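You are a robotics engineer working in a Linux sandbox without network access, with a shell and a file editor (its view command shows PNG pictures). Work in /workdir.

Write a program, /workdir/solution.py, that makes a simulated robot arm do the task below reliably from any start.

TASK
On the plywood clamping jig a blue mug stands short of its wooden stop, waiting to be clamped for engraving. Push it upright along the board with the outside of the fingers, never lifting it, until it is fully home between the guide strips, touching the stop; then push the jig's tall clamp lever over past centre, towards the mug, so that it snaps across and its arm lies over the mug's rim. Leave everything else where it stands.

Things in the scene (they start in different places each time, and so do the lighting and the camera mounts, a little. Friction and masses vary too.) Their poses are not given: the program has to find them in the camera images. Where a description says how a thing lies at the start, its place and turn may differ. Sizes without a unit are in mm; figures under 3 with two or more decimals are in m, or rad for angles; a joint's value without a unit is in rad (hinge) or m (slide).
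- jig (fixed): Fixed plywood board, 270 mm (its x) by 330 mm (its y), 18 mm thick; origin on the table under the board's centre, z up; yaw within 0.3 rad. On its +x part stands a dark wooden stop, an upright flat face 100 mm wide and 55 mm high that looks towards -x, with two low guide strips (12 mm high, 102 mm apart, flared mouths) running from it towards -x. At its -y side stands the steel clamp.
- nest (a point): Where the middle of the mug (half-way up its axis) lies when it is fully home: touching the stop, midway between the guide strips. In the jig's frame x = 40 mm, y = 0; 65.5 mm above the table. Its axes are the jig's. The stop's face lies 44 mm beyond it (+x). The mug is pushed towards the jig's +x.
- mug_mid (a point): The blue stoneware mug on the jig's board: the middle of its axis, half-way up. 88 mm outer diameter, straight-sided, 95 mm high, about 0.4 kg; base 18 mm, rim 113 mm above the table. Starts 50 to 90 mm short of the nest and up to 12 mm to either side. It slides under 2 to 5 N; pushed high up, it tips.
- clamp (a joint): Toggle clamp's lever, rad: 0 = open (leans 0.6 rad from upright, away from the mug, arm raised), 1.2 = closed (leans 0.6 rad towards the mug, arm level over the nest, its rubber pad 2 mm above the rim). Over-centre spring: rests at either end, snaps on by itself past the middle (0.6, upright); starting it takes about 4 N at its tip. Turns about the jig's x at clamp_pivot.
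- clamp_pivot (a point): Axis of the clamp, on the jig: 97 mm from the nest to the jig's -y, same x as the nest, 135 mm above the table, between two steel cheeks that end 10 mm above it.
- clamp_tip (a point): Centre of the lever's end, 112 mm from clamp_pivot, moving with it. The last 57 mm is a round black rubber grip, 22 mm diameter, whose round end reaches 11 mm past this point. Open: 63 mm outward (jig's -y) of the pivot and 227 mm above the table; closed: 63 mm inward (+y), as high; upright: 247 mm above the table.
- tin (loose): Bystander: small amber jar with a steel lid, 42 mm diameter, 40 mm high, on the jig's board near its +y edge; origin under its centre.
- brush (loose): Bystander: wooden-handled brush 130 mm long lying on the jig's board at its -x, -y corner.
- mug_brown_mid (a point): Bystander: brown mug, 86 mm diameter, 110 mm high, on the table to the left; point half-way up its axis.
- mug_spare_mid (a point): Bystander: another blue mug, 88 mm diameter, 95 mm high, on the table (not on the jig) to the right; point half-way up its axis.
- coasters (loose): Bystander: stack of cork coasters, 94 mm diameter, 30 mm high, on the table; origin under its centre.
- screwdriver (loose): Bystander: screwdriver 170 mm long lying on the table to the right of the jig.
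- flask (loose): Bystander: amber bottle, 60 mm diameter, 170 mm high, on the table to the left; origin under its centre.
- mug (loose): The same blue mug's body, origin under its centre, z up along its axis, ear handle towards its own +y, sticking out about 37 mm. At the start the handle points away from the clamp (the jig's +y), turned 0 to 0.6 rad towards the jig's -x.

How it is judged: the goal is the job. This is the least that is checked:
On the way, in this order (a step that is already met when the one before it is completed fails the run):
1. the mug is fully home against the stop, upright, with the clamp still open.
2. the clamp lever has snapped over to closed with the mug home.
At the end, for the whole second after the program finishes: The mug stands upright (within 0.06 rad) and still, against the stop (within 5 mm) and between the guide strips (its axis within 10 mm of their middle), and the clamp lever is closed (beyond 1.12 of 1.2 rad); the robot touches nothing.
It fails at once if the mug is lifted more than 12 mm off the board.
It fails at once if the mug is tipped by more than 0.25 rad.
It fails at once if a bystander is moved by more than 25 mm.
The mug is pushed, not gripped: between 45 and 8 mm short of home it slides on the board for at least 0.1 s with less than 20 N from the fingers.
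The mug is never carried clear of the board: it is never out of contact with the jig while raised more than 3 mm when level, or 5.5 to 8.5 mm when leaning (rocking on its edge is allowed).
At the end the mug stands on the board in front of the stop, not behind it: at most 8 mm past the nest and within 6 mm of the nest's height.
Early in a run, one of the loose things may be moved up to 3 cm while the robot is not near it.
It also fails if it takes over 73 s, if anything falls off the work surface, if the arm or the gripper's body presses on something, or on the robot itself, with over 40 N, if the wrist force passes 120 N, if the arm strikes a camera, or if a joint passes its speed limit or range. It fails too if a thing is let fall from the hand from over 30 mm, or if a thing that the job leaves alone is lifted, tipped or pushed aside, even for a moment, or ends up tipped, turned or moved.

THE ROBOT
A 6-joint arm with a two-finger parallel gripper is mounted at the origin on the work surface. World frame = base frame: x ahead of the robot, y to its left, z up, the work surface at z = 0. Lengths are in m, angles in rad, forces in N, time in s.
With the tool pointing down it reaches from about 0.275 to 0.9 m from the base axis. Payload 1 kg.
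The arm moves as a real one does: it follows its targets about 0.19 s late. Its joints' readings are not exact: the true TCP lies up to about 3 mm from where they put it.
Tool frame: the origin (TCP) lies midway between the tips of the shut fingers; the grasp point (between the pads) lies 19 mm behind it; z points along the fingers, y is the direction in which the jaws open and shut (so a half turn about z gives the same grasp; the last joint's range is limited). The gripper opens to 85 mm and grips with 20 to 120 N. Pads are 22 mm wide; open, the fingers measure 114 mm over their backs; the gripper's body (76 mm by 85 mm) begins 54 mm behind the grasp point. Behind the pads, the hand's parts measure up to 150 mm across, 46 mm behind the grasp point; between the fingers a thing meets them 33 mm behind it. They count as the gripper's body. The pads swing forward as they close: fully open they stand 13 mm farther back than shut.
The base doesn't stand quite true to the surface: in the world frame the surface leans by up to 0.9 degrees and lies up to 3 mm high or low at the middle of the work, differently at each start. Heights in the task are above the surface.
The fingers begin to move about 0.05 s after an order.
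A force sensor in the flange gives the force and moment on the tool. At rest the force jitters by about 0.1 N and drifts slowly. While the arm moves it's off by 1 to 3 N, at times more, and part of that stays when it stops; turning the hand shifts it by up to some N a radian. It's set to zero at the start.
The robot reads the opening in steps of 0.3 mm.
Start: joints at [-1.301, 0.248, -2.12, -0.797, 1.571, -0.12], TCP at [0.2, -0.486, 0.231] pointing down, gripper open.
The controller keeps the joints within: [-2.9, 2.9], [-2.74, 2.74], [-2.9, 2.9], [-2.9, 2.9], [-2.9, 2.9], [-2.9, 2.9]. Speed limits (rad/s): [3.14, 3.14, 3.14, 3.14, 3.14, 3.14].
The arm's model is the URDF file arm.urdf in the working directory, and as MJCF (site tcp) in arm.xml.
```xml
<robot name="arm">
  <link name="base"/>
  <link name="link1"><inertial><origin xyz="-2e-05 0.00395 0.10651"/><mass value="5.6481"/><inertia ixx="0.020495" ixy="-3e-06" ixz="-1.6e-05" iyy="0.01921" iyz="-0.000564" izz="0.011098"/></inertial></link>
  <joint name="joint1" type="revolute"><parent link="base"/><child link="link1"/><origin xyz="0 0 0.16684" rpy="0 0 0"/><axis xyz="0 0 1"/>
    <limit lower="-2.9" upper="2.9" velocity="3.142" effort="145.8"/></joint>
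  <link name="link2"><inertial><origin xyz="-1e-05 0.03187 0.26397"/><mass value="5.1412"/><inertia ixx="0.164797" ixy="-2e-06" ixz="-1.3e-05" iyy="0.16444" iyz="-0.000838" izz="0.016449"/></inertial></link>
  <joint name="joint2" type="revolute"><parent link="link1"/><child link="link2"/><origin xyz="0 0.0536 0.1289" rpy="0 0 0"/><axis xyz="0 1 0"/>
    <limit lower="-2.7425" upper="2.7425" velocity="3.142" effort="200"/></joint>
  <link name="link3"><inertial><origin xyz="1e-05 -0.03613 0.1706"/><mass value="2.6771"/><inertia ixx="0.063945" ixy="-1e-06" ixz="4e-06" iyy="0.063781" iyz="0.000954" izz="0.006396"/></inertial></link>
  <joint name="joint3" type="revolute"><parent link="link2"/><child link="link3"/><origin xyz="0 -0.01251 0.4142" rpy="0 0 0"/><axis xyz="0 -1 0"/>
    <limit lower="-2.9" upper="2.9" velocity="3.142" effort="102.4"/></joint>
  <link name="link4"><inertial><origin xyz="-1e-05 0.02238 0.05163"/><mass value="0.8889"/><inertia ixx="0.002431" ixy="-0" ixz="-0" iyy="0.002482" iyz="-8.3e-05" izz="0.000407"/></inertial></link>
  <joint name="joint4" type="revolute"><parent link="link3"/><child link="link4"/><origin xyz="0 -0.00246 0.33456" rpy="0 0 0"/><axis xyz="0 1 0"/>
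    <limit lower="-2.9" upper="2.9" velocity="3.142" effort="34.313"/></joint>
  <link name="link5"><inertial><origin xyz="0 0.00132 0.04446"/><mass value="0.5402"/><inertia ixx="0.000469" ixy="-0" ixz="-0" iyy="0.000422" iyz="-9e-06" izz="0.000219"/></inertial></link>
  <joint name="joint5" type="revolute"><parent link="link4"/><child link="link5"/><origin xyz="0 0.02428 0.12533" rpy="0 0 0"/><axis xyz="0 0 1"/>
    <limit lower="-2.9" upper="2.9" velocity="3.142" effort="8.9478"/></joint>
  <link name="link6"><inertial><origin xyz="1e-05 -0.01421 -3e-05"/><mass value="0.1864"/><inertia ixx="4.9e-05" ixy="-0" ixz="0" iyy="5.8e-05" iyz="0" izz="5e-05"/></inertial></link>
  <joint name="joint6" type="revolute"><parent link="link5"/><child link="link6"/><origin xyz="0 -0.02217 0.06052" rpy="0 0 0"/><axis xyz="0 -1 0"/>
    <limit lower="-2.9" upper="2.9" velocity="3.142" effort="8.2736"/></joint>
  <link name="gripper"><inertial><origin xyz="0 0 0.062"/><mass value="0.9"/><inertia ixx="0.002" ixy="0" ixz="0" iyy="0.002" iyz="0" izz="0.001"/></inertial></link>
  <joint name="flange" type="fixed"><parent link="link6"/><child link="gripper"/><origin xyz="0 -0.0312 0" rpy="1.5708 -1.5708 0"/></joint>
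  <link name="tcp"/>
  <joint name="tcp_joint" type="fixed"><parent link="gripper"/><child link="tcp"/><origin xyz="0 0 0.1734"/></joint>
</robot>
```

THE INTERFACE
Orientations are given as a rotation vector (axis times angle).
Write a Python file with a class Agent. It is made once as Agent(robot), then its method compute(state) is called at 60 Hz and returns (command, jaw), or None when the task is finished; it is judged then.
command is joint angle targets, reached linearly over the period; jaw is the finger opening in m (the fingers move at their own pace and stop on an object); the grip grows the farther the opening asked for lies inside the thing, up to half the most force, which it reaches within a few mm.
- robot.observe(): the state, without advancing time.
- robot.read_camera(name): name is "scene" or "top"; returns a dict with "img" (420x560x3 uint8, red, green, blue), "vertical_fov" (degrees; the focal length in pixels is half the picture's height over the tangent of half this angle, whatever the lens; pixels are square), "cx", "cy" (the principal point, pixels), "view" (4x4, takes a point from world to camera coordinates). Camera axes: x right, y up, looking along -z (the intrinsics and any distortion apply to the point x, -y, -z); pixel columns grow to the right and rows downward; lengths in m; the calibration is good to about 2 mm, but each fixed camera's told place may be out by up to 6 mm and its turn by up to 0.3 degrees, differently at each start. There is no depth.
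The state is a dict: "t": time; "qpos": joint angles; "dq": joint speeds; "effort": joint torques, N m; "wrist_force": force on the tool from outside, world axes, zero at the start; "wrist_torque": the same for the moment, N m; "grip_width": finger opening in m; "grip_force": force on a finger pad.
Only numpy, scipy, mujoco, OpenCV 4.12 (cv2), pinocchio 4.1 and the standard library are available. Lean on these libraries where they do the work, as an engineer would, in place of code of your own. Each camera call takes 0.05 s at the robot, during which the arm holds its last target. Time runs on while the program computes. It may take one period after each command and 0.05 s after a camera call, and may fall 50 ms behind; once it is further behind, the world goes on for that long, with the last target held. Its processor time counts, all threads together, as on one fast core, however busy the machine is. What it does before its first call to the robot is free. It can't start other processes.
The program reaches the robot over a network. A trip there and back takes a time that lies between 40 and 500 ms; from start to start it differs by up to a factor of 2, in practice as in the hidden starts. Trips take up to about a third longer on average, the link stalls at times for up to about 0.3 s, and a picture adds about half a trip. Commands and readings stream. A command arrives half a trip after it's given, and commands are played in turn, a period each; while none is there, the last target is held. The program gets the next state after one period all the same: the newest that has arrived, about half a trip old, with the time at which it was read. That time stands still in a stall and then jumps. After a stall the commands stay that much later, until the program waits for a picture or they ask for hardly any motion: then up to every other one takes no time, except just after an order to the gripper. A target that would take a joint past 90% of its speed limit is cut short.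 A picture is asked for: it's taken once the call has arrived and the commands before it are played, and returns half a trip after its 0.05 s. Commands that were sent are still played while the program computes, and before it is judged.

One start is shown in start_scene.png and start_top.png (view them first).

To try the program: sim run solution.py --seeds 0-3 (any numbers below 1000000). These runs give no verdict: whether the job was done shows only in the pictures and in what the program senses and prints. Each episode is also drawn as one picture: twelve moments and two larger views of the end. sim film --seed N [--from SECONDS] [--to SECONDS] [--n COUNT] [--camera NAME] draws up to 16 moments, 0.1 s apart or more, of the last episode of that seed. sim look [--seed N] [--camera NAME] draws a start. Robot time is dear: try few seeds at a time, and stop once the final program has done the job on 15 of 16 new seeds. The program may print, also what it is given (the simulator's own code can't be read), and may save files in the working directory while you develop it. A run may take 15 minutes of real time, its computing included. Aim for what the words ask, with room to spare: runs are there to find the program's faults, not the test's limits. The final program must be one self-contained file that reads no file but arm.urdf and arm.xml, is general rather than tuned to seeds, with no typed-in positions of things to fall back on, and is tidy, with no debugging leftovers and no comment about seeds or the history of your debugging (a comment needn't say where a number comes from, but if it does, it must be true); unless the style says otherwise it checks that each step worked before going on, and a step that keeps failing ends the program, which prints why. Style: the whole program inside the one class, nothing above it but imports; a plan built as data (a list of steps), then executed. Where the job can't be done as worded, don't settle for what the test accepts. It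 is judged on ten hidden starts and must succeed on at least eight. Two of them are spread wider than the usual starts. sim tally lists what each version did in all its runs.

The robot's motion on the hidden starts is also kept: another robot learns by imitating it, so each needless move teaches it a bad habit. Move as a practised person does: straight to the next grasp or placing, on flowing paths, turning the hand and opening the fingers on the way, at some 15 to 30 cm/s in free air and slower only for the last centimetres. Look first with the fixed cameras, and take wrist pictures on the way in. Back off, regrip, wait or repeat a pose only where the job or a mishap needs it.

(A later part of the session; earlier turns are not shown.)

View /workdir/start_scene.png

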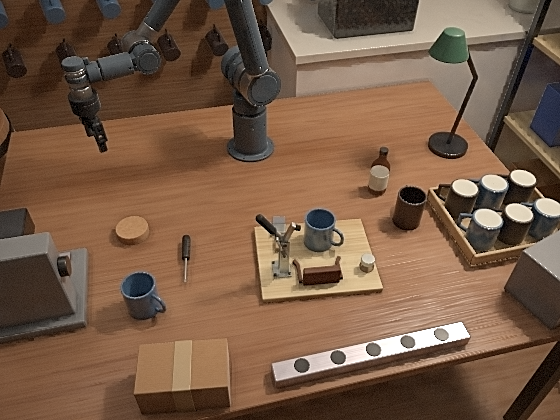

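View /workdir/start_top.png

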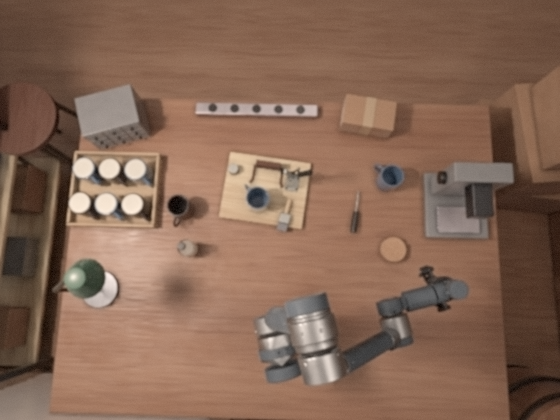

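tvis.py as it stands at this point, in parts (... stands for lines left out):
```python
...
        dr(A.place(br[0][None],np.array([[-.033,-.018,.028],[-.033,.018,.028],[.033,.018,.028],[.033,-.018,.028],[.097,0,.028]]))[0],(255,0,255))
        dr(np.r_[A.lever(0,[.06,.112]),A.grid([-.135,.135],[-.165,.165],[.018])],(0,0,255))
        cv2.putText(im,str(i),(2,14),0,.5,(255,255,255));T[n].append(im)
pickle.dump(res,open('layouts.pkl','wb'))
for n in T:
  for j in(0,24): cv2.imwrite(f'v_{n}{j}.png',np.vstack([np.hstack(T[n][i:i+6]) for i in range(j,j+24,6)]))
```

```bash
cd /workdir; cat > solution.py <<'E'
import cv2
import mujoco
import numpy as np
from scipy.ndimage import convolve1d
from scipy.spatial.transform import Rotation


class Agent:
    """Pushes the mug home on the jig and closes the clamp.

    All planning is in the jig's frame. A mug pose is (x, y, direction of the handle). A hand pose is
    (x, y, z of the fingertips, yaw, lean towards x, lean towards y, opening).

    The mug is moved by two kinds of stroke. A turn sweeps the handle round with the shut fingers, if
    it would otherwise be in the way. A push drives the mug home ahead of the sides of the slightly
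    parted fingers, whose two points of contact steer it.
    """

    PERIOD = 1 / 60

    # The jig, the mug and the clamp
    BOARD, HALF = 0.018, (0.135, 0.165)
    NEST = np.array([0.040, 0.0])
    MUG_R, RIM, HANDLE_R = 0.044, 0.113, 0.005
    GUIDE = np.array([[0.084, 0.055], [0.036, 0.055], [0.016, 0.064]])
    STOP = np.array([[0.084, -0.050, 0.018], [0.102, 0.050, 0.073]])
    POST = np.array([[0.020, -0.109, 0.018], [0.060, -0.085, 0.145]])
    FOOT = np.array([[0.008, -0.124, 0.018], [0.072, -0.070, 0.024]])
    PIVOT, LEVER, GRIP_R = np.array([0.040, -0.097, 0.135]), 0.112, 0.011
    OPEN_ARM = np.array([[0.040, -0.097, 0.135], [0.040, -0.077, 0.195], [0.040, -0.062, 0.183]])

    # The arm: wrist behind the TCP, its offset from the arm's plane, its distance from joint 4, shoulder height
    WRIST, WRIST_SIDE, WRIST_LINK, SHOULDER = 0.2268, 0.0629, 0.186, 0.296

    # The strokes
    HOVER_Z, TURN_Z, PUSH_Z = 0.135, 0.068, 0.038
    PUSH_LEAN, STAND_OFF = 0.30, 0.014
    GYRATION = 0.038  # friction moment over friction force of the mug's base
    FREE, NEAR, STROKE, CREEP = 0.28, 0.16, 0.06, 0.010

    def __init__(self, robot):
        cv2.setNumThreads(1)
        self.robot = robot
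        self.model = mujoco.MjModel.from_xml_path("arm.xml")
        self.data = mujoco.MjData(self.model)
        self.state = self.joints = self.pose = None
        self.jig = self.fits = self.mug = self.strokes = None
        self.cylinders, self.brush = {}, None
        self.plan = [
            {"name": "find the jig and the mug", "do": self.survey, "tries": 3},
            {"name": "bring the hand behind the mug", "do": self.approach, "tries": 3},
            {"name": "turn the handle out of the way", "do": self.turn_handle, "tries": 4},
            {"name": "push the mug home", "do": self.push_home, "tries": 3, "back": 2},
            {"name": "close the clamp", "do": self.close_clamp, "tries": 3},
        ]
        self.commands = self.execute()

    def compute(self, state):
        self.state = state
        return next(self.commands, None)

    def execute(self):
        """Run the plan. Each step yields commands, checks its result and returns a fault or None."""
        failures = [0] * len(self.plan)
        index = 0
        while index < len(self.plan):
            step = self.plan[index]
            fault = yield from step["do"]()
            if fault is None:
                index += 1
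                continue
            failures[index] += 1
            print(f"{step['name']}: {fault}")
            if failures[index] >= step["tries"]:
                print(f"Giving up: could not {step['name']}.")
                return
            index -= step.get("back", 0)
        print("The mug is home and the clamp is closed.")

    # ------------------------------------------------------------------ the steps

    def survey(self):
        views = {name: self.develop(self.robot.read_camera(name)) for name in ("top", "scene")}
        self.fits, quality = self.find_jig(views)
        if quality < 0.35:
            return "the board is not to be seen"
        for name, view in views.items():
            view["jig"] = view["world"] @ self.frame(self.fits[name]["pose"])
        self.jig = self.fuse_jig()
        self.mug = self.find_mug(views)
        if self.mug is None:
            return "no mug is to be seen on the board"
        self.find_bystanders(views)
        self.joints = np.array(self.state["qpos"])
        self.pose = self.hand_pose(self.joints, self.state["grip_width"])
        self.strokes = self.choose_strokes(self.pose)
        yield self.joints, self.pose[6]

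    def approach(self):
        """Stop where the scene camera has both the hand and the mug in view, and plan from what it shows."""
        yield from self.move(self.transit(self.lookout()))
        return self.look_and_plan()

    def turn_handle(self):
        if len(self.strokes) == 1:
            return None
        turn = self.strokes[0]
        hand = self.nearest_yaw(turn["hand"])
        yield from self.move(self.transit(hand[0]) + [(p, self.NEAR) for p in hand[1:3]]
                             + [(p, 1.3 * self.STROKE) for p in hand[3:-3]] + [(p, self.NEAR) for p in hand[-3:]]
                             + self.transit(self.nearest_yaw(self.strokes[1]["hand"], hand[-1])[0], hand[-1]))
        self.mug, self.strokes = turn["mug"], self.strokes[1:]
        fault = self.look_and_plan(slack=0.7)
        return fault or ("the handle is still in the way" if len(self.strokes) > 1 else None)

    def push_home(self):
        hand = self.nearest_yaw(self.strokes[0]["hand"])
        ahead = np.array([1.0, 0, 0, 0, 0, 0, 0])
        home = hand[-1]
        route = [(p, self.NEAR) for p in hand[:3]] + [(p, self.STROKE) for p in hand[3:] if p[0] < home[0] - 0.009]
        route += [(home - 0.007 * ahead, self.STROKE), (home + 0.014 * ahead, self.CREEP)]
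        rest = self.force()

        def resisted():
            return np.linalg.norm((self.force() - rest)[:2]) > 11 and self.pose[2] < self.PUSH_Z + 0.004

        stopped = yield from self.move(route, resisted)
        short = home[0] - self.hand_pose(self.state["qpos"], self.pose[6])[0]
        back = self.pose - 0.022 * np.r_[self.unit(home[3] if np.cos(home[3]) > 0 else home[3] + np.pi), 0, 0, 0, 0]
        yield from self.move([(back, 0.1)])
        view = self.look()
        expected = self.strokes[0]["mug"] - [max(short, 0), 0, 0]
        found = self.find_mug({"scene": view}, expected, 0.7)
        self.mug = expected if found is None else found
        miss = self.mug[:2] - self.NEST
        print(f"Pushed: the mug is seen {1e3 * miss[0]:+.1f}, {1e3 * miss[1]:+.1f} mm from the nest, "
              f"the stop was felt {-1e3 * short:+.1f} mm from where expected.")
        if stopped and found is not None and miss[0] > -0.004 and abs(miss[1]) < 0.009:
            return None
        self.strokes = self.choose_strokes(self.pose)
        return "the mug is not against the stop"

    def close_clamp(self):
        """Follow the lever's end with the back of the shut fingers until it is past centre."""
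        angles = np.linspace(0, 0.85, 12)
        sweep = np.zeros((len(angles), 7))
        sweep[:, :3] = self.lever(angles, np.full(len(angles), self.LEVER)) - [0, self.GRIP_R + 0.013, 0.017]
        sweep[:, 3] = np.pi * np.round(self.pose[3] / np.pi)
        start = sweep[0] - [0, 0.012, 0, 0, 0, 0, 0]
        if self.pose[2] < self.PIVOT[2]:
            aside = min(self.pose[0], -0.04)
            corners = [[aside - 0.01, self.pose[1], 0.17], [aside - 0.03, start[1] - 0.05, start[2]],
                       [start[0], start[1] - 0.04, start[2]]]
        else:
            corners = [[self.pose[0] - 0.08, self.pose[1], 0.27], [start[0] - 0.08, start[1] - 0.05, 0.25],
                       [start[0], start[1] - 0.04, start[2]]]
        route = [(p, self.FREE if i < 20 else 0.12) for i, p in enumerate(self.curve(self.pose, corners, start))]
        clear = sweep[-1] + [0, -0.012, 0.025, 0, 0, 0, 0]
        rest = self.force()
        yield from self.move(route + [(p, 0.09) for p in sweep] + [(clear, 0.1)],
                             lambda: np.linalg.norm(self.force() - rest) > 35)
        view = self.look()
        angle = self.find_lever(view)
        print(f"The lever is seen at {angle:.2f} rad.")
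        return None if angle > 1.05 else "the lever has not snapped over"

    def lookout(self):
        """The hand pose for looking: over the start of the push, or behind the mug on the way to a turn."""
        if self.strokes is None:
            return np.r_[self.mug[:2] - [0.06, 0.02], self.HOVER_Z, np.pi * np.round(self.pose[3] / np.pi), 0, 0, 0]
        pose = self.nearest_yaw(self.strokes[0]["hand"])[0]
        if len(self.strokes) > 1 and pose[0] > self.mug[0] - 0.03:
            pose = np.r_[self.mug[:2] - [0.055, 0.02], self.HOVER_Z + 0.01, pose[3], 0, 0, 0]
        return pose

    def look_and_plan(self, slack=0.15):
        view = self.look()
        self.align_jig(view)
        found = self.find_mug({"scene": view}, self.mug, slack)
        if found is None:
            return "the mug is lost from view"
        self.mug = found
        self.track_bystanders(view)
        self.strokes = self.choose_strokes(self.pose)
        print(f"The mug is at {1e3 * found[0]:.0f}, {1e3 * found[1]:.0f} mm, its handle at {np.degrees(found[2]):.0f} deg.")
        return "there is no room to push the mug" if self.strokes is None else None

    # ------------------------------------------------------------------ geometry

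    @staticmethod
    def unit(angle):
        """Horizontal unit vectors."""
        return np.stack([np.cos(angle), np.sin(angle), np.zeros_like(angle)], -1)

    @staticmethod
    def wrap(angle, period=2 * np.pi):
        return (angle + period / 2) % period - period / 2

    @staticmethod
    def frame(pose, z=0.0):
        """4x4 transform of a planar pose (x, y, yaw)."""
        c, s = np.cos(pose[2]), np.sin(pose[2])
        return np.array([[c, -s, 0, pose[0]], [s, c, 0, pose[1]], [0, 0, 1, z], [0, 0, 0, 1]])

    @staticmethod
    def place(poses, points):
        """Points (n, 3) carried by each of the planar poses (..., 3): (..., n, 3)."""
        c, s = np.cos(poses[..., 2:]), np.sin(poses[..., 2:])
        x, y, z = points.T
        return np.stack([poses[..., :1] + c * x - s * y, poses[..., 1:2] + s * x + c * y, z + 0 * c], -1)

    @staticmethod
    def grid(*axes):
        return np.stack(np.meshgrid(*axes, indexing="ij"), -1).reshape(-1, len(axes))

    def ear(self, n):
        """Centre line of the handle in the mug's frame, the handle along +x."""
        a = np.linspace(-1.35, 1.35, n)
        return np.c_[self.MUG_R + 0.032 * np.cos(a) ** 0.7, 0 * a, self.BOARD + 0.051 + 0.028 * np.sin(a)]

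    def lever(self, angle, length):
        """Points of the clamp lever at a distance from its pivot."""
        lean = np.asarray(angle) - 0.6
        return self.PIVOT + np.asarray(length)[..., None] * np.stack([0 * lean, np.sin(lean), np.cos(lean)], -1)

    def axes(self, hand):
        """Tool orientation matrices of hand poses."""
        flat = hand.reshape(-1, 7)
        down = np.stack([self.unit(flat[:, 3]), self.unit(flat[:, 3] - np.pi / 2), 0 * flat[:, :3] - [0, 0, 1]], -1)
        lean = Rotation.from_rotvec(np.c_[-flat[:, 5], flat[:, 4], 0 * flat[:, 4]]).as_matrix()
        return (lean @ down).reshape(*hand.shape[:-1], 3, 3)

    @staticmethod
    def swing(opening):
        """How far the fingertips stand behind the TCP."""
        return 0.0572 - np.sqrt(0.0575 ** 2 - (opening / 2 - 0.0057) ** 2)

    def hand_spheres(self, hand):
        """Centres and radii of spheres that fill the hand; the first eight are the fingertips."""
        # x, y when shut, share of the finger's travel, distance behind the tips, radius (mm)
        quarter = np.array([[5, 6, 1, 6, 6], [4.5, 7, 1, 20, 7], [6.5, 9, 1, 34, 7], [13.5, 8, 1, 45, 6],
                            [6, 25, 1, 51, 8], [13.5, 10, 0.6, 66, 6], [4, 41, 0.5, 70, 9], [4, 56, 0.2, 89, 10],
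                            [18, 24, 0, 98, 17]])
        parts = (quarter[:, None] * [[i, j, j, 1, 1] for i in (1, -1) for j in (1, -1)]).reshape(-1, 5)
        parts = np.r_[parts, [[0, 0, 0, s, 42] for s in (125, 160, 195, 230)]]
        x, y, share, behind, radii = parts.T
        sideways = y / 1e3 + share * hand[..., 6:] / 2
        local = np.stack([x / 1e3 + 0 * sideways, sideways, 0 * sideways - behind / 1e3], -1)
        return hand[..., None, :3] + local @ np.swapaxes(self.axes(hand), -1, -2), radii / 1e3

    # ------------------------------------------------------------------ clearances

    @staticmethod
    def to_box(points, box):
        d = np.abs(points - box.mean(0)) - (box[1] - box[0]) / 2
        return np.linalg.norm(np.maximum(d, 0), axis=-1) + np.minimum(d.max(-1), 0)

    @staticmethod
    def to_segment(points, a, b):
        t = np.clip((points - a) @ (b - a) / ((b - a) @ (b - a)), 0, 1)
        return np.linalg.norm(points - a - t[..., None] * (b - a), axis=-1)

    @staticmethod
    def to_cylinder(points, centre, radius, top):
        side = np.linalg.norm(points[..., :2] - centre, axis=-1) - radius
        above = points[..., 2] - top
        return np.hypot(np.maximum(side, 0), np.maximum(above, 0)) + np.minimum(np.maximum(side, above), 0)

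    def to_guides(self, points):
        mirrored = np.concatenate([points[..., :1], abs(points[..., 1:2]), points[..., 2:]], -1)
        line = np.c_[self.GUIDE, np.full(3, self.BOARD + 0.008)]
        return np.minimum(self.to_segment(mirrored, *line[:2]), self.to_segment(mirrored, *line[1:])) - 0.004

    def to_clamp(self, points):
        return np.min([self.to_box(points, self.POST), self.to_box(points, self.FOOT),
                       self.to_segment(points, *self.OPEN_ARM[:2]) - 0.009,
                       self.to_segment(points, *self.OPEN_ARM[1:]) - 0.009,
                       self.to_segment(points, self.PIVOT, self.lever(0.0, self.LEVER)) - self.GRIP_R], 0)

    def to_bystanders(self, points):
        distances = [np.full(points.shape[:-1], 1.0)]
        distances += [self.to_cylinder(points, *cylinder) for cylinder in self.cylinders.values()]
        if self.brush is not None:
            z = self.BOARD + 0.008
            for y, end in ((-0.010, 0.026), (0.010, 0.026), (0.0, 0.090)):
                ends = self.place(self.brush, np.array([[-0.026, y, z], [end, y, z]]))
                distances.append(self.to_segment(points, *ends) - 0.009)
        return np.min(distances, 0)

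    def forearm(self, hand):
        """Points along the link behind the wrist, and the room between joint 4 and the robot's own base."""
        tool = self.axes(hand)[..., 2]
        wrist = hand[..., :3] - self.WRIST * tool
        base = np.linalg.inv(self.jig)[:3, 3]
        offset = wrist - base
        side = np.arcsin(self.WRIST_SIDE / np.linalg.norm(offset[..., :2], axis=-1))
        azimuth = np.arctan2(offset[..., 1], offset[..., 0]) - side
        link = np.cross(tool, self.unit(azimuth + np.pi / 2))
        link *= self.WRIST_LINK / np.linalg.norm(link, axis=-1, keepdims=True)
        out = ((offset - link) * self.unit(azimuth)).sum(-1)
        room = np.minimum(out - 0.100, np.hypot(out, (offset - link)[..., 2] - self.SHOULDER) - 0.122)
        return wrist[..., None, :] - link[..., None, :] * np.array([[1 / 3], [2 / 3], [1]]), room

    @staticmethod
    def penalty(room, wanted):
        """Zero with the room wanted, 1 with two thirds of it, 9 at touching."""
        return (3 * np.maximum(0, 1 - room / wanted)) ** 2

    def hand_penalty(self, hand):
        """Per hand pose: for coming near anything but the mug."""
        centres, radii = self.hand_spheres(hand)
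        jig = np.min([self.to_clamp(centres), self.to_box(centres, self.STOP), self.to_guides(centres)], 0) - radii
        link, room = self.forearm(hand)
        loose = np.minimum((self.to_bystanders(centres) - radii).min(-1), self.to_bystanders(link).min(-1) - 0.045)
        return self.penalty(jig.min(-1), 0.012) + 1.5 * self.penalty(loose, 0.016) + self.penalty(room, 0.012)

    def mug_penalty(self, mug, doubt):
        """Per mug pose, its handle's direction in doubt: for coming near anything or the board's edge."""
        foot = self.place(mug, np.array([[0, 0, self.BOARD + 0.006]]))[..., 0, :]
        ears = np.concatenate([self.place(mug + k * np.multiply.outer(doubt + 0 * mug[..., 2], [0, 0, 1]), self.ear(5))
                               for k in (-1, 0, 1)], -2)
        jig = np.minimum(self.to_box(ears, self.STOP), self.to_box(ears, self.POST)).min(-1) - self.HANDLE_R
        loose = np.minimum(self.to_bystanders(ears).min(-1) - self.HANDLE_R, self.to_bystanders(foot) - self.MUG_R)
        edge = (self.HALF - abs(mug[..., :2])).min(-1) - 0.025
        return (self.penalty(jig, 0.008) + 1.5 * self.penalty(loose, 0.014) + self.penalty(edge, 0.02)
                + 0.5 * self.penalty(self.to_guides(foot) - self.MUG_R, 0.007))

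    def hand_to_mug(self, hand, mug):
        """Per sphere of the hand: its distances to the mug's wall and to the handle."""
        centres, radii = self.hand_spheres(hand)
        wall = self.to_cylinder(centres, mug[..., None, :2], self.MUG_R, self.RIM) - radii
        handle = np.linalg.norm(centres[..., None, :] - self.place(mug, self.ear(9))[..., None, :, :], axis=-1)
        return wall, handle.min(-1) - radii - self.HANDLE_R

    # ------------------------------------------------------------------ planning

    def descent(self, low):
        """Hand poses from above the rim down to the given ones, taking up the lean on the way."""
        poses = np.stack([low, low, low], -2)
        poses[..., 0, 2], poses[..., 1, 2] = self.HOVER_Z, (self.HOVER_Z + low[..., 2]) / 2
        poses[..., 0, 4:6] *= 0.4
        poses[..., 1, 4:6] *= 0.8
        return poses

    def turn_options(self, current):
        """The best way to sweep the handle by each amount in each direction."""
        amounts = np.radians(np.arange(0.0, 181, 12))
        leans = 0.24 * np.array([[0, 0], [0, 1], [-0.7, 0.7], [-1, 0], [0.7, 0.7], [1, 0]])
        crosswise, outward, lean = self.grid([0, 1], [0.0, 0.2], np.arange(len(leans))).T[..., None]
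        radius, arm = 0.070 + 0.003 * crosswise, self.HANDLE_R + 0.013 - 0.002 * crosswise
        options = []
        for sign in (1, -1):
            angle = self.mug[2] + sign * amounts
            radial, forward = self.unit(angle)[:, :2], sign * self.unit(angle + np.pi / 2)[:, :2]
            mug = np.c_[self.mug[:2] + self.GYRATION ** 2 / 0.07 * (radial - radial[0]), angle]
            hand = np.zeros((len(lean), len(amounts), 7))
            hand[..., :2] = mug[:, :2] + radius[..., None] * radial - arm[..., None] * forward
            hand[..., 2], hand[..., 3] = self.TURN_Z, angle + crosswise * np.pi / 2
            hand[..., 4:6] = outward[..., None] * radial + leans[lean.astype(int)]
            behind = hand.copy()
            behind[..., :2] += 0.003 * radial - 0.011 * forward
            down = self.descent(behind[:, 0])
            wall, handle = self.hand_to_mug(down, mug[:1])
            entry = self.hand_penalty(down) + self.penalty(np.minimum(wall, handle).min(-1), 0.008)
            along = self.hand_penalty(hand) + self.penalty(self.hand_to_mug(hand, mug)[0].min(-1), 0.006)
            behind[..., :2] += 0.005 * forward
            up = self.descent(behind)[..., ::-1, :]
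            cost = (np.maximum.accumulate(np.maximum(along, entry.max(1, keepdims=True)), 1)
                    + self.hand_penalty(up[..., -1, :]) + np.maximum.accumulate(self.mug_penalty(mug, 0.05))
                    + 1.2 + 0.35 * amounts + 0.5 * np.linalg.norm(hand[:, :1, 4:6], axis=-1)
                    + 0.15 * (abs(self.wrap(hand[:, :1, 3] - current[3], np.pi)) + abs(self.wrap(hand[..., 3], np.pi))))
            for n, best in list(enumerate(cost.argmin(0)))[1:]:
                options.append({"cost": cost[best, n], "mug": mug[n],
                                "hand": np.r_[down[best], hand[best, :n + 1], up[best, n]]})
        return options

    def push_poses(self, mug, yaw, opening, gap=0.0):
        """Hand poses that cradle the mug, leaning back so that the tips touch first as far as the base allows."""
        facing = self.unit(yaw)[..., :2]
        reach = 0.0105 + gap + np.sqrt(self.MUG_R ** 2 - (opening / 2) ** 2)
        out = mug[..., :2] - reach[..., None] * facing - np.linalg.inv(self.jig)[:2, 3]
        distance = np.linalg.norm(out, axis=-1)
        spare = np.sqrt(distance ** 2 - self.WRIST_SIDE ** 2) - self.WRIST_LINK - 0.113
        lean = np.clip(spare / self.WRIST / np.maximum((out * facing).sum(-1) / distance, 0.3), 0, self.PUSH_LEAN)
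        reach = reach + np.maximum(0, 0.0085 - 0.040 * lean)
        hand = np.zeros((*yaw.shape, 7))
        hand[..., :2], hand[..., 4:6] = mug[..., :2] - reach[..., None] * facing, -lean[..., None] * facing
        hand[..., 2], hand[..., 3], hand[..., 6] = self.PUSH_Z, yaw, opening
        return hand

    def push_paths(self, start, bend, last_yaw, twist, count):
        """Mug poses, hand yaws and the direction of the force needed, on curves that end square to the stop."""
        t = np.linspace(0, 1, count)[:, None]
        first = start[:, None, :2]
        corner = (first + bend[:, None, None] * (self.NEST - first)) * [1, 0] + [0, 1] * first * (bend[:, None, None] > 0.9) / 2
        centre = (1 - t) ** 2 * first + 2 * t * (1 - t) * corner + t ** 2 * self.NEST
        velocity = 2 * (1 - t) * (corner - first) + 2 * t * (self.NEST - corner)
        turned = twist[:, None] * (1 - (1 - t.T) ** 1.3)
        rate = twist[:, None] * 1.3 * (1 - t.T) ** 0.3 / np.maximum(np.linalg.norm(velocity, axis=-1), 1e-3)
        drag = np.arctan(rate * self.GYRATION ** 2 / self.MUG_R)
        heading = np.arctan2(velocity[..., 1], velocity[..., 0])
        return np.dstack([centre, start[:, 2:] + turned]), (last_yaw - twist)[:, None] + turned, heading, drag

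    def choose_strokes(self, current):
        """The cheapest way home, [push] or [turn, push], weighing clearance against motion; None if none fits."""
        starts = [{"cost": 0.0, "mug": self.mug}] + [o for o in self.turn_options(current) if o["cost"] < 20]
        openings = np.array([0.024, 0.040, 0.056])
        which, bend, last_yaw, twist, width = self.grid(
            np.arange(len(starts)), [0.25, 0.45, 0.7], np.radians(np.arange(-24, 25, 8)),
            np.radians([-24, -12, 0, 12, 24, 36, 48, 60]), np.arange(len(openings))).T
        which, width = which.astype(int), width.astype(int)
        start, opening = np.array([s["mug"] for s in starts])[which], openings[width]
        doubt = np.where(which > 0, 0.2, 0.1)
        mug, yaw, heading, drag = self.push_paths(start, bend, last_yaw, twist, 7)

        # The force must pass between the two contacts, and friction must be able to turn the mug.
        cone = np.arcsin(opening / 2 / self.MUG_R) - abs(heading + drag - yaw).max(1)
        cost = (np.array([s["cost"] for s in starts])[which] + self.penalty(cone, 0.22)
                + self.penalty(0.55 - abs(drag).max(1), 0.3) + 0.5 * abs(twist) + 0.5 * abs(last_yaw)
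                + np.array([0.25, 0, 0.25])[width] + 0.1 * (which == 0) * abs(self.wrap(yaw[:, 0] - current[3], np.pi)))

        # The handle must stay clear of the fingers, beside them or between them.
        angles = np.radians(np.arange(0.0, 181, 4))
        for n, size in enumerate(openings):
            cradle = self.push_poses(np.array([[0.3, 0, 0]]), np.zeros(1), np.array([size]))
            room = self.hand_to_mug(cradle, np.c_[0 * angles + 0.3, 0 * angles, angles])[1].min(-1)
            mine = width == n
            relative = start[mine, 2] - yaw[mine, 0]
            cost[mine] += self.penalty(np.min([np.interp(abs(self.wrap(relative + k * 0.6 * doubt[mine])), angles, room)
                                               for k in (-1, 0, 1)], 0), 0.008)
        ears = self.place(mug[:, -1], self.ear(3)[1:2])[:, 0]
        cost[np.minimum(self.to_box(ears, self.STOP), self.to_box(ears, self.POST)) < self.HANDLE_R] = np.inf

        # The clearances only add to the cost: work them out cheapest first until nothing can do better.
        best, lowest = None, 25.0
        order = np.argsort(cost)
        for batch in np.split(order[:1200], range(60, 1200, 60)):
            if len(batch) == 0 or cost[batch[0]] >= lowest:
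                break
            spread = doubt[batch, None] + 0.25 * abs(yaw[batch] - yaw[batch, :1])
            total = cost[batch] + self.mug_penalty(mug[batch], spread).max(1)
            batch, total = batch[total < lowest], total[total < lowest]
            if len(batch) == 0:
                continue
            down = self.descent(self.push_poses(mug[batch, 0], yaw[batch, 0], opening[batch], self.STAND_OFF))
            hand = self.push_poses(mug[batch, 1::2], yaw[batch, 1::2], opening[batch, None] + 0 * yaw[batch, 1::2])
            total += (self.hand_penalty(np.hstack([down[:, ::2], hand])).max(1)
                      + self.penalty(np.linalg.norm(down[:, 2, 4:6], axis=-1) + 0.2, 0.42))
            if total.min() < lowest:
                best, lowest = batch[total.argmin()], total.min()
        if best is None:
            return None
        pick = slice(best, best + 1)
        mug, yaw, _, _ = (a[0] for a in self.push_paths(start[pick], bend[pick], last_yaw[pick], twist[pick], 24))
        down = self.descent(self.push_poses(mug[0], np.array(yaw[0]), opening[best], self.STAND_OFF))
        push = {"cost": lowest, "mug": mug[-1], "hand": np.r_[down, self.push_poses(mug, yaw, opening[best] + 0 * yaw)]}
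        return [starts[which[best]], push] if which[best] else [push]

    def nearest_yaw(self, hand, current=None):
        """The same stroke, turned by half turns to start near the present yaw within the last joint's range."""
        yaw = (self.pose if current is None else current)[3]
        base = np.linalg.inv(self.jig)[:2, 3]
        azimuth = np.arctan2(hand[:, 1] - base[1], hand[:, 0] - base[0]) - 0.12
        shifts = np.pi * np.arange(-3, 4)
        excess = np.maximum(0, abs(hand[:, 3] - azimuth + shifts[:, None]).max(1) - 2.65)
        return hand + np.eye(7)[3] * shifts[(abs(hand[0, 3] + shifts - yaw) + 100 * excess).argmin()]

    @staticmethod
    def curve(start, corners, end, count=24):
        """Hand poses on a Bezier curve, turning and opening on the way."""
        t = np.linspace(0, 1, count + 1)[1:, None]
        points = np.array([start[:3], *corners, end[:3]])[:, None] + 0 * t
        while len(points) > 1:
            points = (1 - t) * points[:-1] + t * points[1:]
        along = np.cumsum(np.linalg.norm(np.diff(points[0], axis=0, prepend=[start[:3]]), axis=1) + 1e-6)[:, None]
        return np.c_[points[0], start[3:] + along / along[-1] * (end[3:] - start[3:])]

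    def transit(self, end, start=None):
        """A route through free air: the least bent of a few curves that clears everything."""
        start = self.pose if start is None else start
        route = []
        if start[2] < self.HOVER_Z - 0.01:
            route = [(p, self.NEAR) for p in self.descent(start)[1::-1]]
            start = route[-1][0]
        bends = self.grid([0, -0.04, -0.09], [0, 0.04], [0, 0.04, 0.1, 0.18])
        paths = np.array([self.curve(start, [0.35 * start[:3] + 0.65 * end[:3] + b], end, 12) for b in bends])
        cost = 2 * self.hand_penalty(paths).max(1) + 5 * np.linalg.norm(bends, axis=1)
        if np.linalg.norm(end[:3] - start[:3]) > 0.25:
            centres, radii = self.hand_spheres(paths[:, :-2])
            cost += self.penalty((self.to_clamp(centres) - radii).min((1, 2)), 0.04)
        return route + [(p, self.FREE) for p in paths[cost.argmin()]]

    # ------------------------------------------------------------------ motion

    def forward(self, joints):
        self.data.qpos[:] = joints
        mujoco.mj_kinematics(self.model, self.data)
        return self.data.site_xpos[0], self.data.site_xmat[0].reshape(3, 3)

    def hand_pose(self, joints, opening):
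        position, axes = self.forward(joints)
        position, axes = self.jig[:3, :3].T @ (position - self.jig[:3, 3]), self.jig[:3, :3].T @ axes
        lean = -axes[:2, 2] / np.sinc(np.arccos(min(1, -axes[2, 2])) / np.pi)
        level = Rotation.from_rotvec([lean[1], -lean[0], 0]).apply(axes[:, 0])
        yaw = self.wrap(np.arctan2(level[1], level[0]), np.pi) if self.pose is None else self.pose[3]
        return np.r_[position - self.swing(opening) * axes[:, 2], yaw, lean, opening]

    def solve(self, position, axes):
        """Joint angles for a tool pose in the world, near the last ones."""
        joints, jacobian = self.joints.copy(), np.zeros((6, 6))
        for _ in range(3):
            here, turned = self.forward(joints)
            if axes[:, 0] @ turned[:, 0] < 0:
                axes = axes * [-1, -1, 1]
            mujoco.mj_comPos(self.model, self.data)
            mujoco.mj_jacSite(self.model, self.data, jacobian[:3], jacobian[3:], 0)
            error = np.r_[position - here, np.cross(turned.T, axes.T).sum(0) / 2]
            joints += jacobian.T @ np.linalg.solve(jacobian @ jacobian.T + 1e-6 * np.eye(6), error)
        joints = np.clip(joints, *(0.99 * self.model.jnt_range.T))
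        return self.joints + (joints - self.joints) / max(1, abs(joints - self.joints).max() / (2.5 * self.PERIOD))

    def move(self, route, stop=None):
        """Flow through (pose, speed) waypoints. Returns whether the stop condition ended the motion."""
        poses = np.array([self.pose] + [pose for pose, _ in route])
        steps = np.diff(poses, axis=0)
        durations = np.max([np.linalg.norm(steps[:, :3], axis=1) / [speed for _, speed in route],
                            abs(steps[:, 3]) / 1.6, np.linalg.norm(steps[:, 4:6], axis=1) / 0.6], 0)
        times = np.r_[0, np.cumsum(durations + 1e-6)]
        window = np.hanning(21)
        ticks = np.arange(-9, times[-1] / self.PERIOD + 10) * self.PERIOD
        samples = np.column_stack([np.interp(ticks, times, column) for column in poses.T])
        samples = convolve1d(samples, window / window.sum(), axis=0, mode="nearest")
        axes = self.axes(samples)
        tips = samples[:, :3] + self.swing(samples[:, 6:]) * axes[..., 2]
        for pose, tip, turned in zip(samples, tips, axes):
            if stop is not None and stop():
                return True
            self.pose = pose
            self.joints = self.solve(self.jig[:3, :3] @ tip + self.jig[:3, 3], self.jig[:3, :3] @ turned)
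            yield self.joints, pose[6]
        return False

    def force(self):
        return self.jig[:3, :3].T @ self.state["wrist_force"]

    # ------------------------------------------------------------------ vision

    def develop(self, shot):
        """Feature images of a picture, and its projection from world coordinates."""
        rgb = shot["img"].astype(np.float32)
        red, light, _ = cv2.split(np.log(cv2.GaussianBlur(rgb, (0, 0), 0.7) + 10))
        r, g, b = cv2.split(np.log(cv2.GaussianBlur(rgb, (0, 0), 1.0) + 10))
        f = rgb.shape[0] / 2 / np.tan(np.radians(shot["vertical_fov"]) / 2)
        lens = np.array([[f, 0, -shot["cx"]], [0, -f, -shot["cy"]], [0, 0, -1]])
        yellow = 5 * (g - 0.5 * r - 0.5 * b)
        return {"world": lens @ shot["view"][:3], "light": light, "dark": -light, "yellow": yellow,
                "plywood": 0.7 * (light + yellow), "grey": 2 * (b - r), "glaze": 1.5 * (b - r) - 0.6 * red}

    def look(self):
        view = self.develop(self.robot.read_camera("scene"))
        self.state = self.robot.observe()
        view["jig"] = view["world"] @ self.frame(self.fits["scene"]["pose"])
        return view

    @staticmethod
    def project(matrix, points):
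        p = points @ matrix[:, :3].T + matrix[:, 3]
        return p[..., :2] / p[..., 2:]

    @staticmethod
    def eye(matrix):
        return -np.linalg.solve(matrix[:, :3], matrix[:, 3])

    @staticmethod
    def sample(image, pixels):
        return cv2.remap(image, pixels.astype(np.float32), None, cv2.INTER_LINEAR, borderMode=cv2.BORDER_REPLICATE)

    @staticmethod
    def normals(pixels):
        """Unit normals of drawn curves: outward if they run anticlockwise on the screen."""
        t = np.gradient(pixels, axis=-2)
        return np.stack([-t[..., 1], t[..., 0]], -1) / (np.hypot(t[..., :1], t[..., 1:]) + 1e-9)

    def edge(self, image, matrix, curves, reach=1.2):
        """Evidence, per point, that a feature is stronger inside anticlockwise curves than outside."""
        pixels = self.project(matrix, curves)
        shift = reach * self.normals(pixels)
        return np.tanh((self.sample(image, pixels - shift) - self.sample(image, pixels + shift)) / 0.5)

    def ridge(self, image, matrix, curves, reach):
        """Evidence, per point, that a feature is stronger on curves than on both sides of them."""
        pixels = self.project(matrix, curves)
        shift = reach * self.normals(pixels)
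        left, mid, right = (self.sample(image, pixels + k * shift) for k in (-1, 0, 1))
        return np.tanh((mid - (left + right) / 2 - 0.3 * abs(left - right)) / 0.4)

    def search(self, score, poses, steps, rounds=3):
        """The best of some planar poses, refined on ever finer local grids, and its score."""
        values = score(poses)
        for n in range(rounds):
            poses = poses[values.argmax()] + self.grid(*[s / 2 ** n * np.arange(-2, 3) if s else [0.0] for s in steps])
            values = score(poses)
        return poses[values.argmax()], values.max()

    def board_score(self, view, poses, fine):
        """Roughly, the board's yellow outline. Finely, its top face, the guides, the stop and the lever."""
        hx, hy = self.HALF
        corners = np.array([[hx, -hy], [hx, hy], [-hx, hy], [-hx, -hy], [hx, -hy]])
        t = np.linspace(0.05, 0.95, 14 if fine else 5)[:, None]
        matrix, dark = view["world"], view["dark"]
        image, reach = (view["plywood"], 1.2) if fine else (view["yellow"], 4)
        total = sum(self.edge(image, matrix, self.place(poses, np.c_[a + t * (b - a), 0 * t + self.BOARD]), reach).mean(1)
                    for a, b in zip(corners, corners[1:])) / 4
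        if not fine:
            return total
        strip = np.r_[np.linspace(*self.GUIDE[:2], 6)[2:-1], np.linspace(*self.GUIDE[1:], 5)[:-1]]
        for sign in (1, -1):
            line = np.c_[strip * [1, sign], np.full(len(strip), self.BOARD + 0.007)]
            total += 0.1 * self.ridge(dark, matrix, self.place(poses, line), 3).mean(1)
        if self.eye(matrix)[0] > poses[:, 0].max():
            (x0, y0, z0), (x1, y1, z1) = self.STOP
            for a, b in (([x0, y1, z1], [x0, y0, z1]), ([x1, y0, z0], [x1, y1, z0])):
                total += 0.15 * self.edge(dark, matrix, self.place(poses, np.linspace(a, b, 8)[1:-1])).mean(1)
            grip = self.lever(np.zeros(5), np.linspace(0.065, self.LEVER, 5))
            total += 0.1 * self.ridge(dark, matrix, self.place(poses, grip), 5).mean(1)
        return total

    def find_jig(self, views):
        """Fit the jig in each camera, so that what stands on it is measured free of the camera's own error."""
        poses = self.grid(np.arange(0.34, 0.78, 0.016), np.arange(-0.28, 0.36, 0.016), np.arange(-0.48, 0.5, 0.08))
        pose, _ = self.search(lambda p: self.board_score(views["top"], p, False), poses, (0.006, 0.006, 0.03), 2)
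        fits, quality = {}, 1.0
        for name, span in (("top", 0.009), ("scene", 0.027)):
            shifts = np.arange(-span, span + 1e-6, 0.003)
            pose, score = self.search(lambda p: self.board_score(views[name], p, True),
                                      pose + self.grid(shifts, shifts, [-0.015, 0, 0.015]), (0.0015, 0.0015, 0.008))
            fits[name] = {"pose": pose, "eye": self.eye(views[name]["world"]), "shift": np.zeros(3), "error": 0.005}
            quality = min(quality, score)
        return fits, quality

    def fuse_jig(self):
        """The jig's transform: where the cameras' lines of sight to it meet, close to the table's nominal height."""
        weight, moment = np.diag([0, 0, 0.0025 ** -2]), np.zeros(3)
        for fit in self.fits.values():
            origin = np.r_[fit["pose"][:2], 0]
            ray = (origin - fit["eye"]) / np.linalg.norm(origin - fit["eye"])
            across = (np.eye(3) - np.outer(ray, ray)) / fit["error"] ** 2
            weight, moment = weight + across, moment + across @ (origin + fit["shift"])
        x, y, z = np.linalg.solve(weight, moment)
        return self.frame([x, y, np.mean([fit["pose"][2] for fit in self.fits.values()])], z)

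    def align_jig(self, view):
        pass

    def cylinder_score(self, view, poses, feature, radius, low, high, reach=1.2):
        """Evidence for the outline of an upright cylinder at each pose in the jig's frame."""
        eye = self.eye(view["jig"]) - np.r_[poses[:, :2].mean(0), 0]
        facing = np.arctan2(eye[1], eye[0])
        half, up = np.linspace(-1.45, 1.45, 10), np.array([0, 0, 1.0])
        rise = np.linspace(low, high, 7)[1:-1, None] * up
        curves = [radius * self.unit(facing + half) + low * up, radius * self.unit(facing + np.pi + half) + high * up]
        if np.hypot(*eye[:2]) > 0.5 * eye[2]:
            curves += [radius * self.unit(facing + np.pi / 2) + rise, radius * self.unit(facing - np.pi / 2) + rise[::-1]]
        return np.hstack([self.edge(view[feature], view["jig"], self.place(poses, c), reach) for c in curves]).mean(1)

    def mug_score(self, view, poses):
        """The mug's outline against the wood, its bright rim and the dark mouth inside that."""
        ring = self.unit(np.linspace(0, 2 * np.pi, 24))
        mouth, rim = (self.place(poses, (self.MUG_R - d) * ring + [0, 0, self.RIM]) for d in (0.005, 0.002))
        return (0.6 * self.cylinder_score(view, poses, "glaze", self.MUG_R, self.BOARD, self.RIM)
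                + 0.5 * self.edge(view["dark"], view["jig"], mouth, 1.0).mean(1)
                + 0.5 * self.ridge(view["light"], view["jig"], rim, 1.6).mean(1))

    def handle_score(self, view, centre, angles):
        """Evidence for the handle at each angle: glaze against wood, or relief in front of the mug's wall."""
        matrix = view["jig"]
        curves = self.place(np.c_[np.tile(centre, (len(angles), 1)), angles], self.ear(15))
        ring = np.r_[centre, 0] + self.MUG_R * self.unit(np.linspace(0, 2 * np.pi, 32))
        body = self.project(matrix, np.r_[ring + [0, 0, self.BOARD], ring + [0, 0, self.RIM]])
        cover = np.zeros_like(view["light"])
        cv2.fillConvexPoly(cover, cv2.convexHull((16 * body).astype(np.int32)), 1.0, shift=4)
        pixels = self.project(matrix, curves)
        covered = np.minimum(1, 2 * self.sample(cv2.blur(cover, (3, 3)), pixels))
        eye = self.eye(matrix) - np.r_[centre, 0]
        if np.hypot(*eye[:2]) < 0.5 * eye[2]:
            side = self.project(matrix, curves + 0.013 * self.unit(angles + np.pi / 2)[:, None]) - pixels
            left, mid, right = (self.sample(view["glaze"], pixels + k * side) for k in (-1, 0, 1))
            return (np.tanh((mid - (left + right) / 2) / 0.4) * (1 - covered)).mean(1)
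        in_front = (self.unit(angles) @ eye > 0)[:, None]
        relief = np.maximum(*[self.ridge(view[feature], matrix, curves, 2.0) for feature in ("light", "dark")])
        return (self.ridge(view["glaze"], matrix, curves, 2.8) * (1 - covered)
                + 0.7 * np.maximum(relief, 0) * covered * in_front).mean(1)

    def find_mug(self, views, expected=None, slack=None):
        """The mug's pose, or None. An expected handle angle stands unless the picture clearly shows another."""
        if expected is None:
            poses = self.grid(np.arange(-0.12, 0.05, 0.004), np.arange(-0.08, 0.14, 0.004), [0.0])
        else:
            poses = expected * [1, 1, 0] + self.grid(*2 * [np.arange(-0.042, 0.043, 0.003)], [0.0])
        rough = poses[sum(self.mug_score(view, poses) for view in views.values()).argmax()]
        angles = np.radians(np.arange(-180.0, 180, 2))
        evidence, centres = 0, {}
        for name, view in views.items():
            centres[name] = self.search(lambda p: self.mug_score(view, p), rough[None], (0.002, 0.002, 0))
            evidence = evidence + self.handle_score(view, centres[name][0][:2], angles)
        centre, quality = centres["scene"]
        if quality < 0.35:
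            return None
        if expected is not None:
            if np.linalg.norm(centre[:2] - expected[:2]) > 0.008:
                slack = max(slack, 0.7)
            evidence = evidence + 0.2 * np.exp(-0.5 * (self.wrap(angles - expected[2]) / slack) ** 2)
            if evidence.max() < 0.32:
                return np.r_[centre[:2], expected[2]]
        return np.r_[centre[:2], angles[evidence.argmax()]]

    def brush_score(self, view, poses):
        """The brush's grey head, the origin in its middle, and its wooden handle along +x."""
        t = np.linspace(-0.8, 0.8, 6)
        z = 0 * t + self.BOARD + 0.010
        head = [np.c_[0.033 * t, 0 * t - 0.018, z], np.c_[0 * t + 0.033, 0.018 * t, z],
                np.c_[-0.033 * t, 0 * t + 0.018, z], np.c_[0 * t - 0.033, -0.018 * t, z]]
        handle = self.place(poses, np.c_[0.068 + 0.028 * t, 0 * t, z])
        return (sum(self.edge(view["grey"], view["jig"], self.place(poses, c), 2).mean(1) for c in head) / 4
                - 0.5 * self.ridge(view["yellow"], view["jig"], handle, 4).mean(1))

    def find_bystanders(self, views):
        """The loose things on and beside the board that the hand or the mug could reach."""
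        for name, xs, ys, look, size in (
                ("tin", np.arange(-0.13, 0.14, 0.006), np.arange(0.07, 0.17, 0.006), ("grey", 0.021, 0.048, 0.058), (0.021, 0.058)),
                ("flask", np.arange(-0.36, 0.1, 0.01), np.arange(0.08, 0.36, 0.01), ("grey", 0.03, 0.025, 0.085), (0.03, 0.17)),
                ("brown mug", np.arange(-0.25, 0.2, 0.01), np.arange(0.19, 0.34, 0.01), ("dark", 0.043, 0, 0.11), (0.055, 0.11))):
            poses = self.grid(xs, ys, [0.0])
            poses = poses[np.linalg.norm(poses[:, :2] - self.mug[:2], axis=1) > self.MUG_R + look[1] - 0.005]
            pose, quality = self.search(lambda p: np.mean([self.cylinder_score(v, p, *look, 1.8) for v in views.values()], 0),
                                        poses, (0.003, 0.003, 0), 2)
            if quality > 0.3:
                self.cylinders[name] = (pose[:2], *size)
        poses = self.grid(np.arange(-0.17, -0.06, 0.008), np.arange(-0.15, -0.03, 0.008), np.arange(-0.6, 0.61, 0.15))
        pose, quality = self.search(lambda p: self.brush_score(views["top"], p), poses, (0.004, 0.004, 0.07), 2)
        self.brush = pose if quality > 0.3 else None

    def track_bystanders(self, view):
        pass

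    def find_lever(self, view):
        angles = np.linspace(0, 1.3, 40)
        grips = self.lever(angles[:, None] + np.zeros(7), np.linspace(0.06, self.LEVER, 7))
        return angles[self.ridge(view["dark"], view["jig"], grips, 5).mean(1).argmax()]
E
cat > tplan.py <<'E'
import pickle,time,numpy as np,sys,os
from solution import Agent
from tb import load
np.set_printoptions(precision=2,suppress=True,linewidth=200)
class R:
    def __init__(s,d):s.d=d
    def read_camera(s,n):return s.d[n]
st={'qpos':np.array([-1.301,0.248,-2.12,-0.797,1.571,-0.12]),'grip_width':.085}
def desc(A):
    if A.strokes is None:return 'NONE'
    p=A.strokes[-1];h=p['hand'];s='cost %.1f | push yaw %.0f->%.0f w%.0f lean %.2f end %.0f'%(p['cost'],*np.degrees(h[[0,-1],3]),h[0,6]*1e3,np.hypot(*h[2,4:6]),np.degrees(A.wrap(p['mug'][2])))
    if len(A.strokes)>1:
        t=A.strokes[0];s+=' | turn %.0f cost %.1f to %s cross %.0f lean %s'%(np.degrees(t['mug'][2]-A.mug[2]),t['cost'],(t['mug']*[1e3,1e3,57.3]).round(),np.degrees(t['hand'][0,3]-A.mug[2]),t['hand'][3,4:6])
    return s
if __name__=='__main__':
  L=[]
  for i in range(48):
    A=Agent(R(load(i)));A.state=st;t=time.process_time();next(A.survey());t1=time.process_time();A.choose_strokes(A.pose);t2=time.process_time()
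    L.append((A.jig,A.mug,A.cylinders,A.brush))
    print(i,'%.2f %.2f'%(t1-t,t2-t1),A.jig[:2,3],(A.mug*[1e3,1e3,57.3]).round(),(A.cylinders['tin'][0]*1e3).round(),desc(A))
  pickle.dump(L,open('layouts.pkl','wb'))
E
OMP_NUM_THREADS=1 python tplan.py
```

```text
0 0.44 0.15 [0.52 0.03] [-46.   8.  94.] [ 13. 141.] cost 0.1 | push yaw 0->0 w40 lean 0.30 end 94
1 0.46 0.20 [0.62 0.04] [-73.  66.  -6.] [ 14. 133.] cost 4.3 | push yaw -16->-16 w40 lean 0.30 end -78 | turn -72 cost 1.8 to [-89.  48. -78.] cross 90 lean [ 0.2  -0.02]
2 0.26 0.12 [0.58 0.09] [-69.  33. -84.] [-20. 142.] cost 1.5 | push yaw -12->0 w40 lean 0.30 end -72
3 0.29 0.13 [0.58 0.04] [-54.  35. -12.] [ 43. 133.] cost 2.3 | push yaw 0->0 w40 lean 0.30 end -120 | turn -108 cost 2.3 to [ -84.   21. -120.] cross 0 lean [0. 0.]
4 0.27 0.12 [ 0.64 -0.03] [-24.   1. 130.] [ 62. 138.] cost 0.2 | push yaw 8->8 w40 lean 0.30 end 130
5 0.29 0.13 [0.65 0.03] [-56.  35.  34.] [-56. 141.] cost 0.9 | push yaw -40->8 w56 lean 0.30 end 82
6 0.34 0.19 [0.46 0.1 ] [-63.  29. -14.] [ 32. 135.] cost 2.4 | push yaw -36->0 w40 lean 0.30 end 82 | turn 60 cost 2.1 to [-69.  49.  46.] cross 0 lean [0. 0.]
7 0.28 0.14 [0.58 0.15] [-61.  37. 176.] [ 52. 136.] cost 0.4 | push yaw 0->0 w56 lean 0.30 end 176
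8 0.29 0.15 [0.61 0.24] [-60.  27. -36.] [-43. 136.] cost 2.0 | push yaw 0->0 w40 lean 0.30 end -120 | turn -84 cost 2.0 to [ -88.   21. -120.] cross 0 lean [0. 0.]
9 0.37 0.16 [0.59 0.02] [-61.   7.  14.] [-56. 136.] cost 1.7 | push yaw 0->0 w40 lean 0.30 end 74 | turn 60 cost 1.7 to [-75.  21.  74.] cross 90 lean [0.19 0.05]
10 0.36 0.12 [ 0.54 -0.11] [-68.  36. -96.] [ -4. 141.] cost 1.8 | push yaw 0->-24 w56 lean 0.30 end -120
11 0.33 0.14 [0.53 0.02] [-49.  10.  92.] [ 71. 139.] cost 0.1 | push yaw 0->0 w40 lean 0.30 end 92
12 0.33 0.14 [0.49 0.18] [ -40.   -5. -164.] [ 65. 139.] cost 0.4 | push yaw 16->16 w40 lean 0.30 end -164
13 0.41 0.19 [0.58 0.15] [ -63.   84. -142.] [ 64. 144.] cost 1.6 | push yaw -28->-16 w56 lean 0.30 end -130
14 0.37 0.16 [ 0.49 -0.07] [-58.   6.  66.] [  5. 138.] cost 0.1 | push yaw 0->0 w40 lean 0.30 end 66
15 0.38 0.22 [0.48 0.06] [-45.  19. -22.] [  2. 139.] cost 9.1 | push yaw -36->0 w40 lean 0.30 end 86 | turn 72 cost 8.5 to [-51.  43.  50.] cross 0 lean [0.   0.24]
16 0.40 0.18 [0.45 0.06] [-45.   1. 110.] [-55. 139.] cost 0.1 | push yaw 0->0 w40 lean 0.22 end 110
17 0.40 0.11 [0.54 0.02] [-65.  26. -62.] [ 37. 136.] cost 1.3 | push yaw -8->-8 w40 lean 0.30 end -62
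18 0.42 0.13 [0.54 0.14] [ -66.   41. -178.] [  5. 135.] cost 0.5 | push yaw 0->0 w56 lean 0.30 end -178
19 0.27 0.15 [0.63 0.13] [-51.  -6.  -4.] [-16. 138.] cost 11.1 | push yaw 0->0 w40 lean 0.30 end 80 | turn 84 cost 11.1 to [-68.  15.  80.] cross 90 lean [0.2  0.23]
20 0.30 0.13 [0.48 0.12] [-67.  58.  88.] [ 37. 136.] cost 0.3 | push yaw -32->-8 w40 lean 0.30 end 112
21 0.25 0.12 [0.57 0.15] [-36.  13.  14.] [ 74. 138.] cost 1.8 | push yaw -12->0 w40 lean 0.30 end 74 | turn 48 cost 1.7 to [-46.  26.  62.] cross 90 lean [0.19 0.05]
22 0.31 0.17 [0.62 0.04] [-39.   5. 146.] [-53. 136.] cost 0.6 | push yaw -28->-16 w56 lean 0.30 end 158
23 0.42 0.14 [0.47 0.16] [-41.   2. -10.] [ 41. 138.] cost 14.1 | push yaw -12->0 w40 lean 0.30 end 74 | turn 72 cost 14.0 to [-52.  23.  62.] cross 90 lean [0.2  0.21]
24 0.25 0.14 [0.48 0.11] [-62.   3.  14.] [ 44. 139.] cost 1.7 | push yaw 0->0 w40 lean 0.27 end 74 | turn 60 cost 1.7 to [-76.  17.  74.] cross 90 lean [0.19 0.05]
25 0.30 0.16 [0.59 0.02] [-65.  38.  -8.] [-43. 135.] cost 2.8 | push yaw 8->-16 w56 lean 0.30 end -128 | turn -96 cost 2.2 to [ -91.   21. -104.] cross 0 lean [0. 0.]
26 0.26 0.12 [0.61 0.  ] [-59.  23.  22.] [ 17. 135.] cost 1.8 | push yaw -12->0 w40 lean 0.30 end 82 | turn 48 cost 1.7 to [-71.  34.  70.] cross 90 lean [0.19 0.07]
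27 0.30 0.14 [0.56 0.03] [-30.  15.   2.] [-20. 138.] cost 2.2 | push yaw -36->0 w40 lean 0.30 end 86 | turn 48 cost 1.8 to [-37.  30.  50.] cross 90 lean [0.2  0.01]
28 0.39 0.18 [0.64 0.14] [-72.  18. 162.] [ 14. 139.] cost 0.2 | push yaw -20->-8 w40 lean 0.30 end 174
29 0.42 0.14 [ 0.56 -0.03] [-62.  25.  -4.] [-58. 135.] cost 2.2 | push yaw -36->0 w40 lean 0.30 end 80 | turn 48 cost 1.9 to [-68.  40.  44.] cross 90 lean [0.37 0.15]
30 0.38 0.22 [0.59 0.05] [-48.  22. -10.] [ -5. 138.] cost 2.9 | push yaw -40->8 w40 lean 0.30 end 86 | turn 48 cost 2.0 to [-52.  38.  38.] cross 90 lean [0.36 0.13]
31 0.40 0.17 [ 0.53 -0.07] [ -60.   23. -130.] [ 77. 136.] cost 0.2 | push yaw -8->-8 w40 lean 0.30 end -130
32 0.58 0.26 [0.6  0.12] [-70.  83.   0.] [ 53. 136.] cost 4.0 | push yaw -16->-16 w56 lean 0.30 end -72 | turn -72 cost 1.9 to [-84.  63. -72.] cross 90 lean [0.2 0. ]
33 0.41 0.16 [ 0.64 -0.03] [-34.   7.  70.] [-34. 136.] cost 0.1 | push yaw 0->0 w40 lean 0.30 end 70
34 0.41 0.19 [0.48 0.09] [-53. -11. 174.] [ 13. 139.] cost 0.4 | push yaw 0->0 w56 lean 0.30 end 174
35 0.41 0.15 [ 0.56 -0.06] [-63.  -6.  58.] [ 52. 139.] cost 0.3 | push yaw -4->8 w40 lean 0.30 end 70
36 0.45 0.18 [ 0.46 -0.02] [-42.  17. -26.] [-25. 136.] cost 10.1 | push yaw -36->0 w40 lean 0.30 end 82 | turn 72 cost 9.7 to [-46.  41.  46.] cross 0 lean [0.   0.24]
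37 0.38 0.16 [0.64 0.02] [-61.   8. -36.] [-34. 133.] cost 4.2 | push yaw 0->0 w40 lean 0.30 end -120 | turn -84 cost 4.1 to [ -89.    2. -120.] cross 0 lean [-0.01  0.05]
38 0.27 0.11 [0.55 0.11] [-50. -10. -38.] [  1. 139.] cost 10.7 | push yaw 8->-16 w40 lean 0.30 end -62
39 0.36 0.15 [ 0.45 -0.02] [-35.   7.  18.] [-46. 139.] cost 1.9 | push yaw -24->0 w40 lean 0.19 end 78 | turn 36 cost 1.6 to [-43.  17.  54.] cross 90 lean [0.19 0.06]
40 0.37 0.16 [ 0.58 -0.01] [-51.  -5. 142.] [ 25. 141.] cost 0.7 | push yaw 20->8 w40 lean 0.30 end 130
41 0.37 0.15 [0.52 0.19] [-63.  13.  90.] [-16. 141.] cost 0.1 | push yaw 0->0 w40 lean 0.30 end 90
42 0.39 0.16 [0.63 0.09] [-54.   7. -12.] [-41. 138.] cost 10.4 | push yaw 8->-16 w40 lean 0.30 end -72 | turn -36 cost 6.8 to [-60.  -5. -48.] cross 0 lean [0.   0.24]
43 0.26 0.10 [ 0.47 -0.01] [-23.   6. -30.] [ -4. 139.] NONE
44 0.28 0.12 [0.49 0.05] [-57.  20.  94.] [ 34. 138.] cost 0.2 | push yaw -8->-8 w40 lean 0.28 end 94
45 0.29 0.14 [0.62 0.06] [ -57.   37. -158.] [ 74. 141.] cost 0.4 | push yaw -36->0 w40 lean 0.30 end -122
46 0.30 0.13 [ 0.5  -0.02] [-53.  36. -38.] [  8. 139.] cost 2.0 | push yaw -8->-8 w40 lean 0.20 end -122 | turn -84 cost 2.0 to [ -80.   31. -122.] cross 0 lean [0. 0.]
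47 0.33 0.14 [ 0.5  -0.02] [-53.   3.   6.] [ 13. 138.] cost 1.9 | push yaw 0->0 w40 lean 0.30 end 78 | turn 72 cost 1.9 to [-70.  21.  78.] cross 90 lean [0.17 0.17]
```

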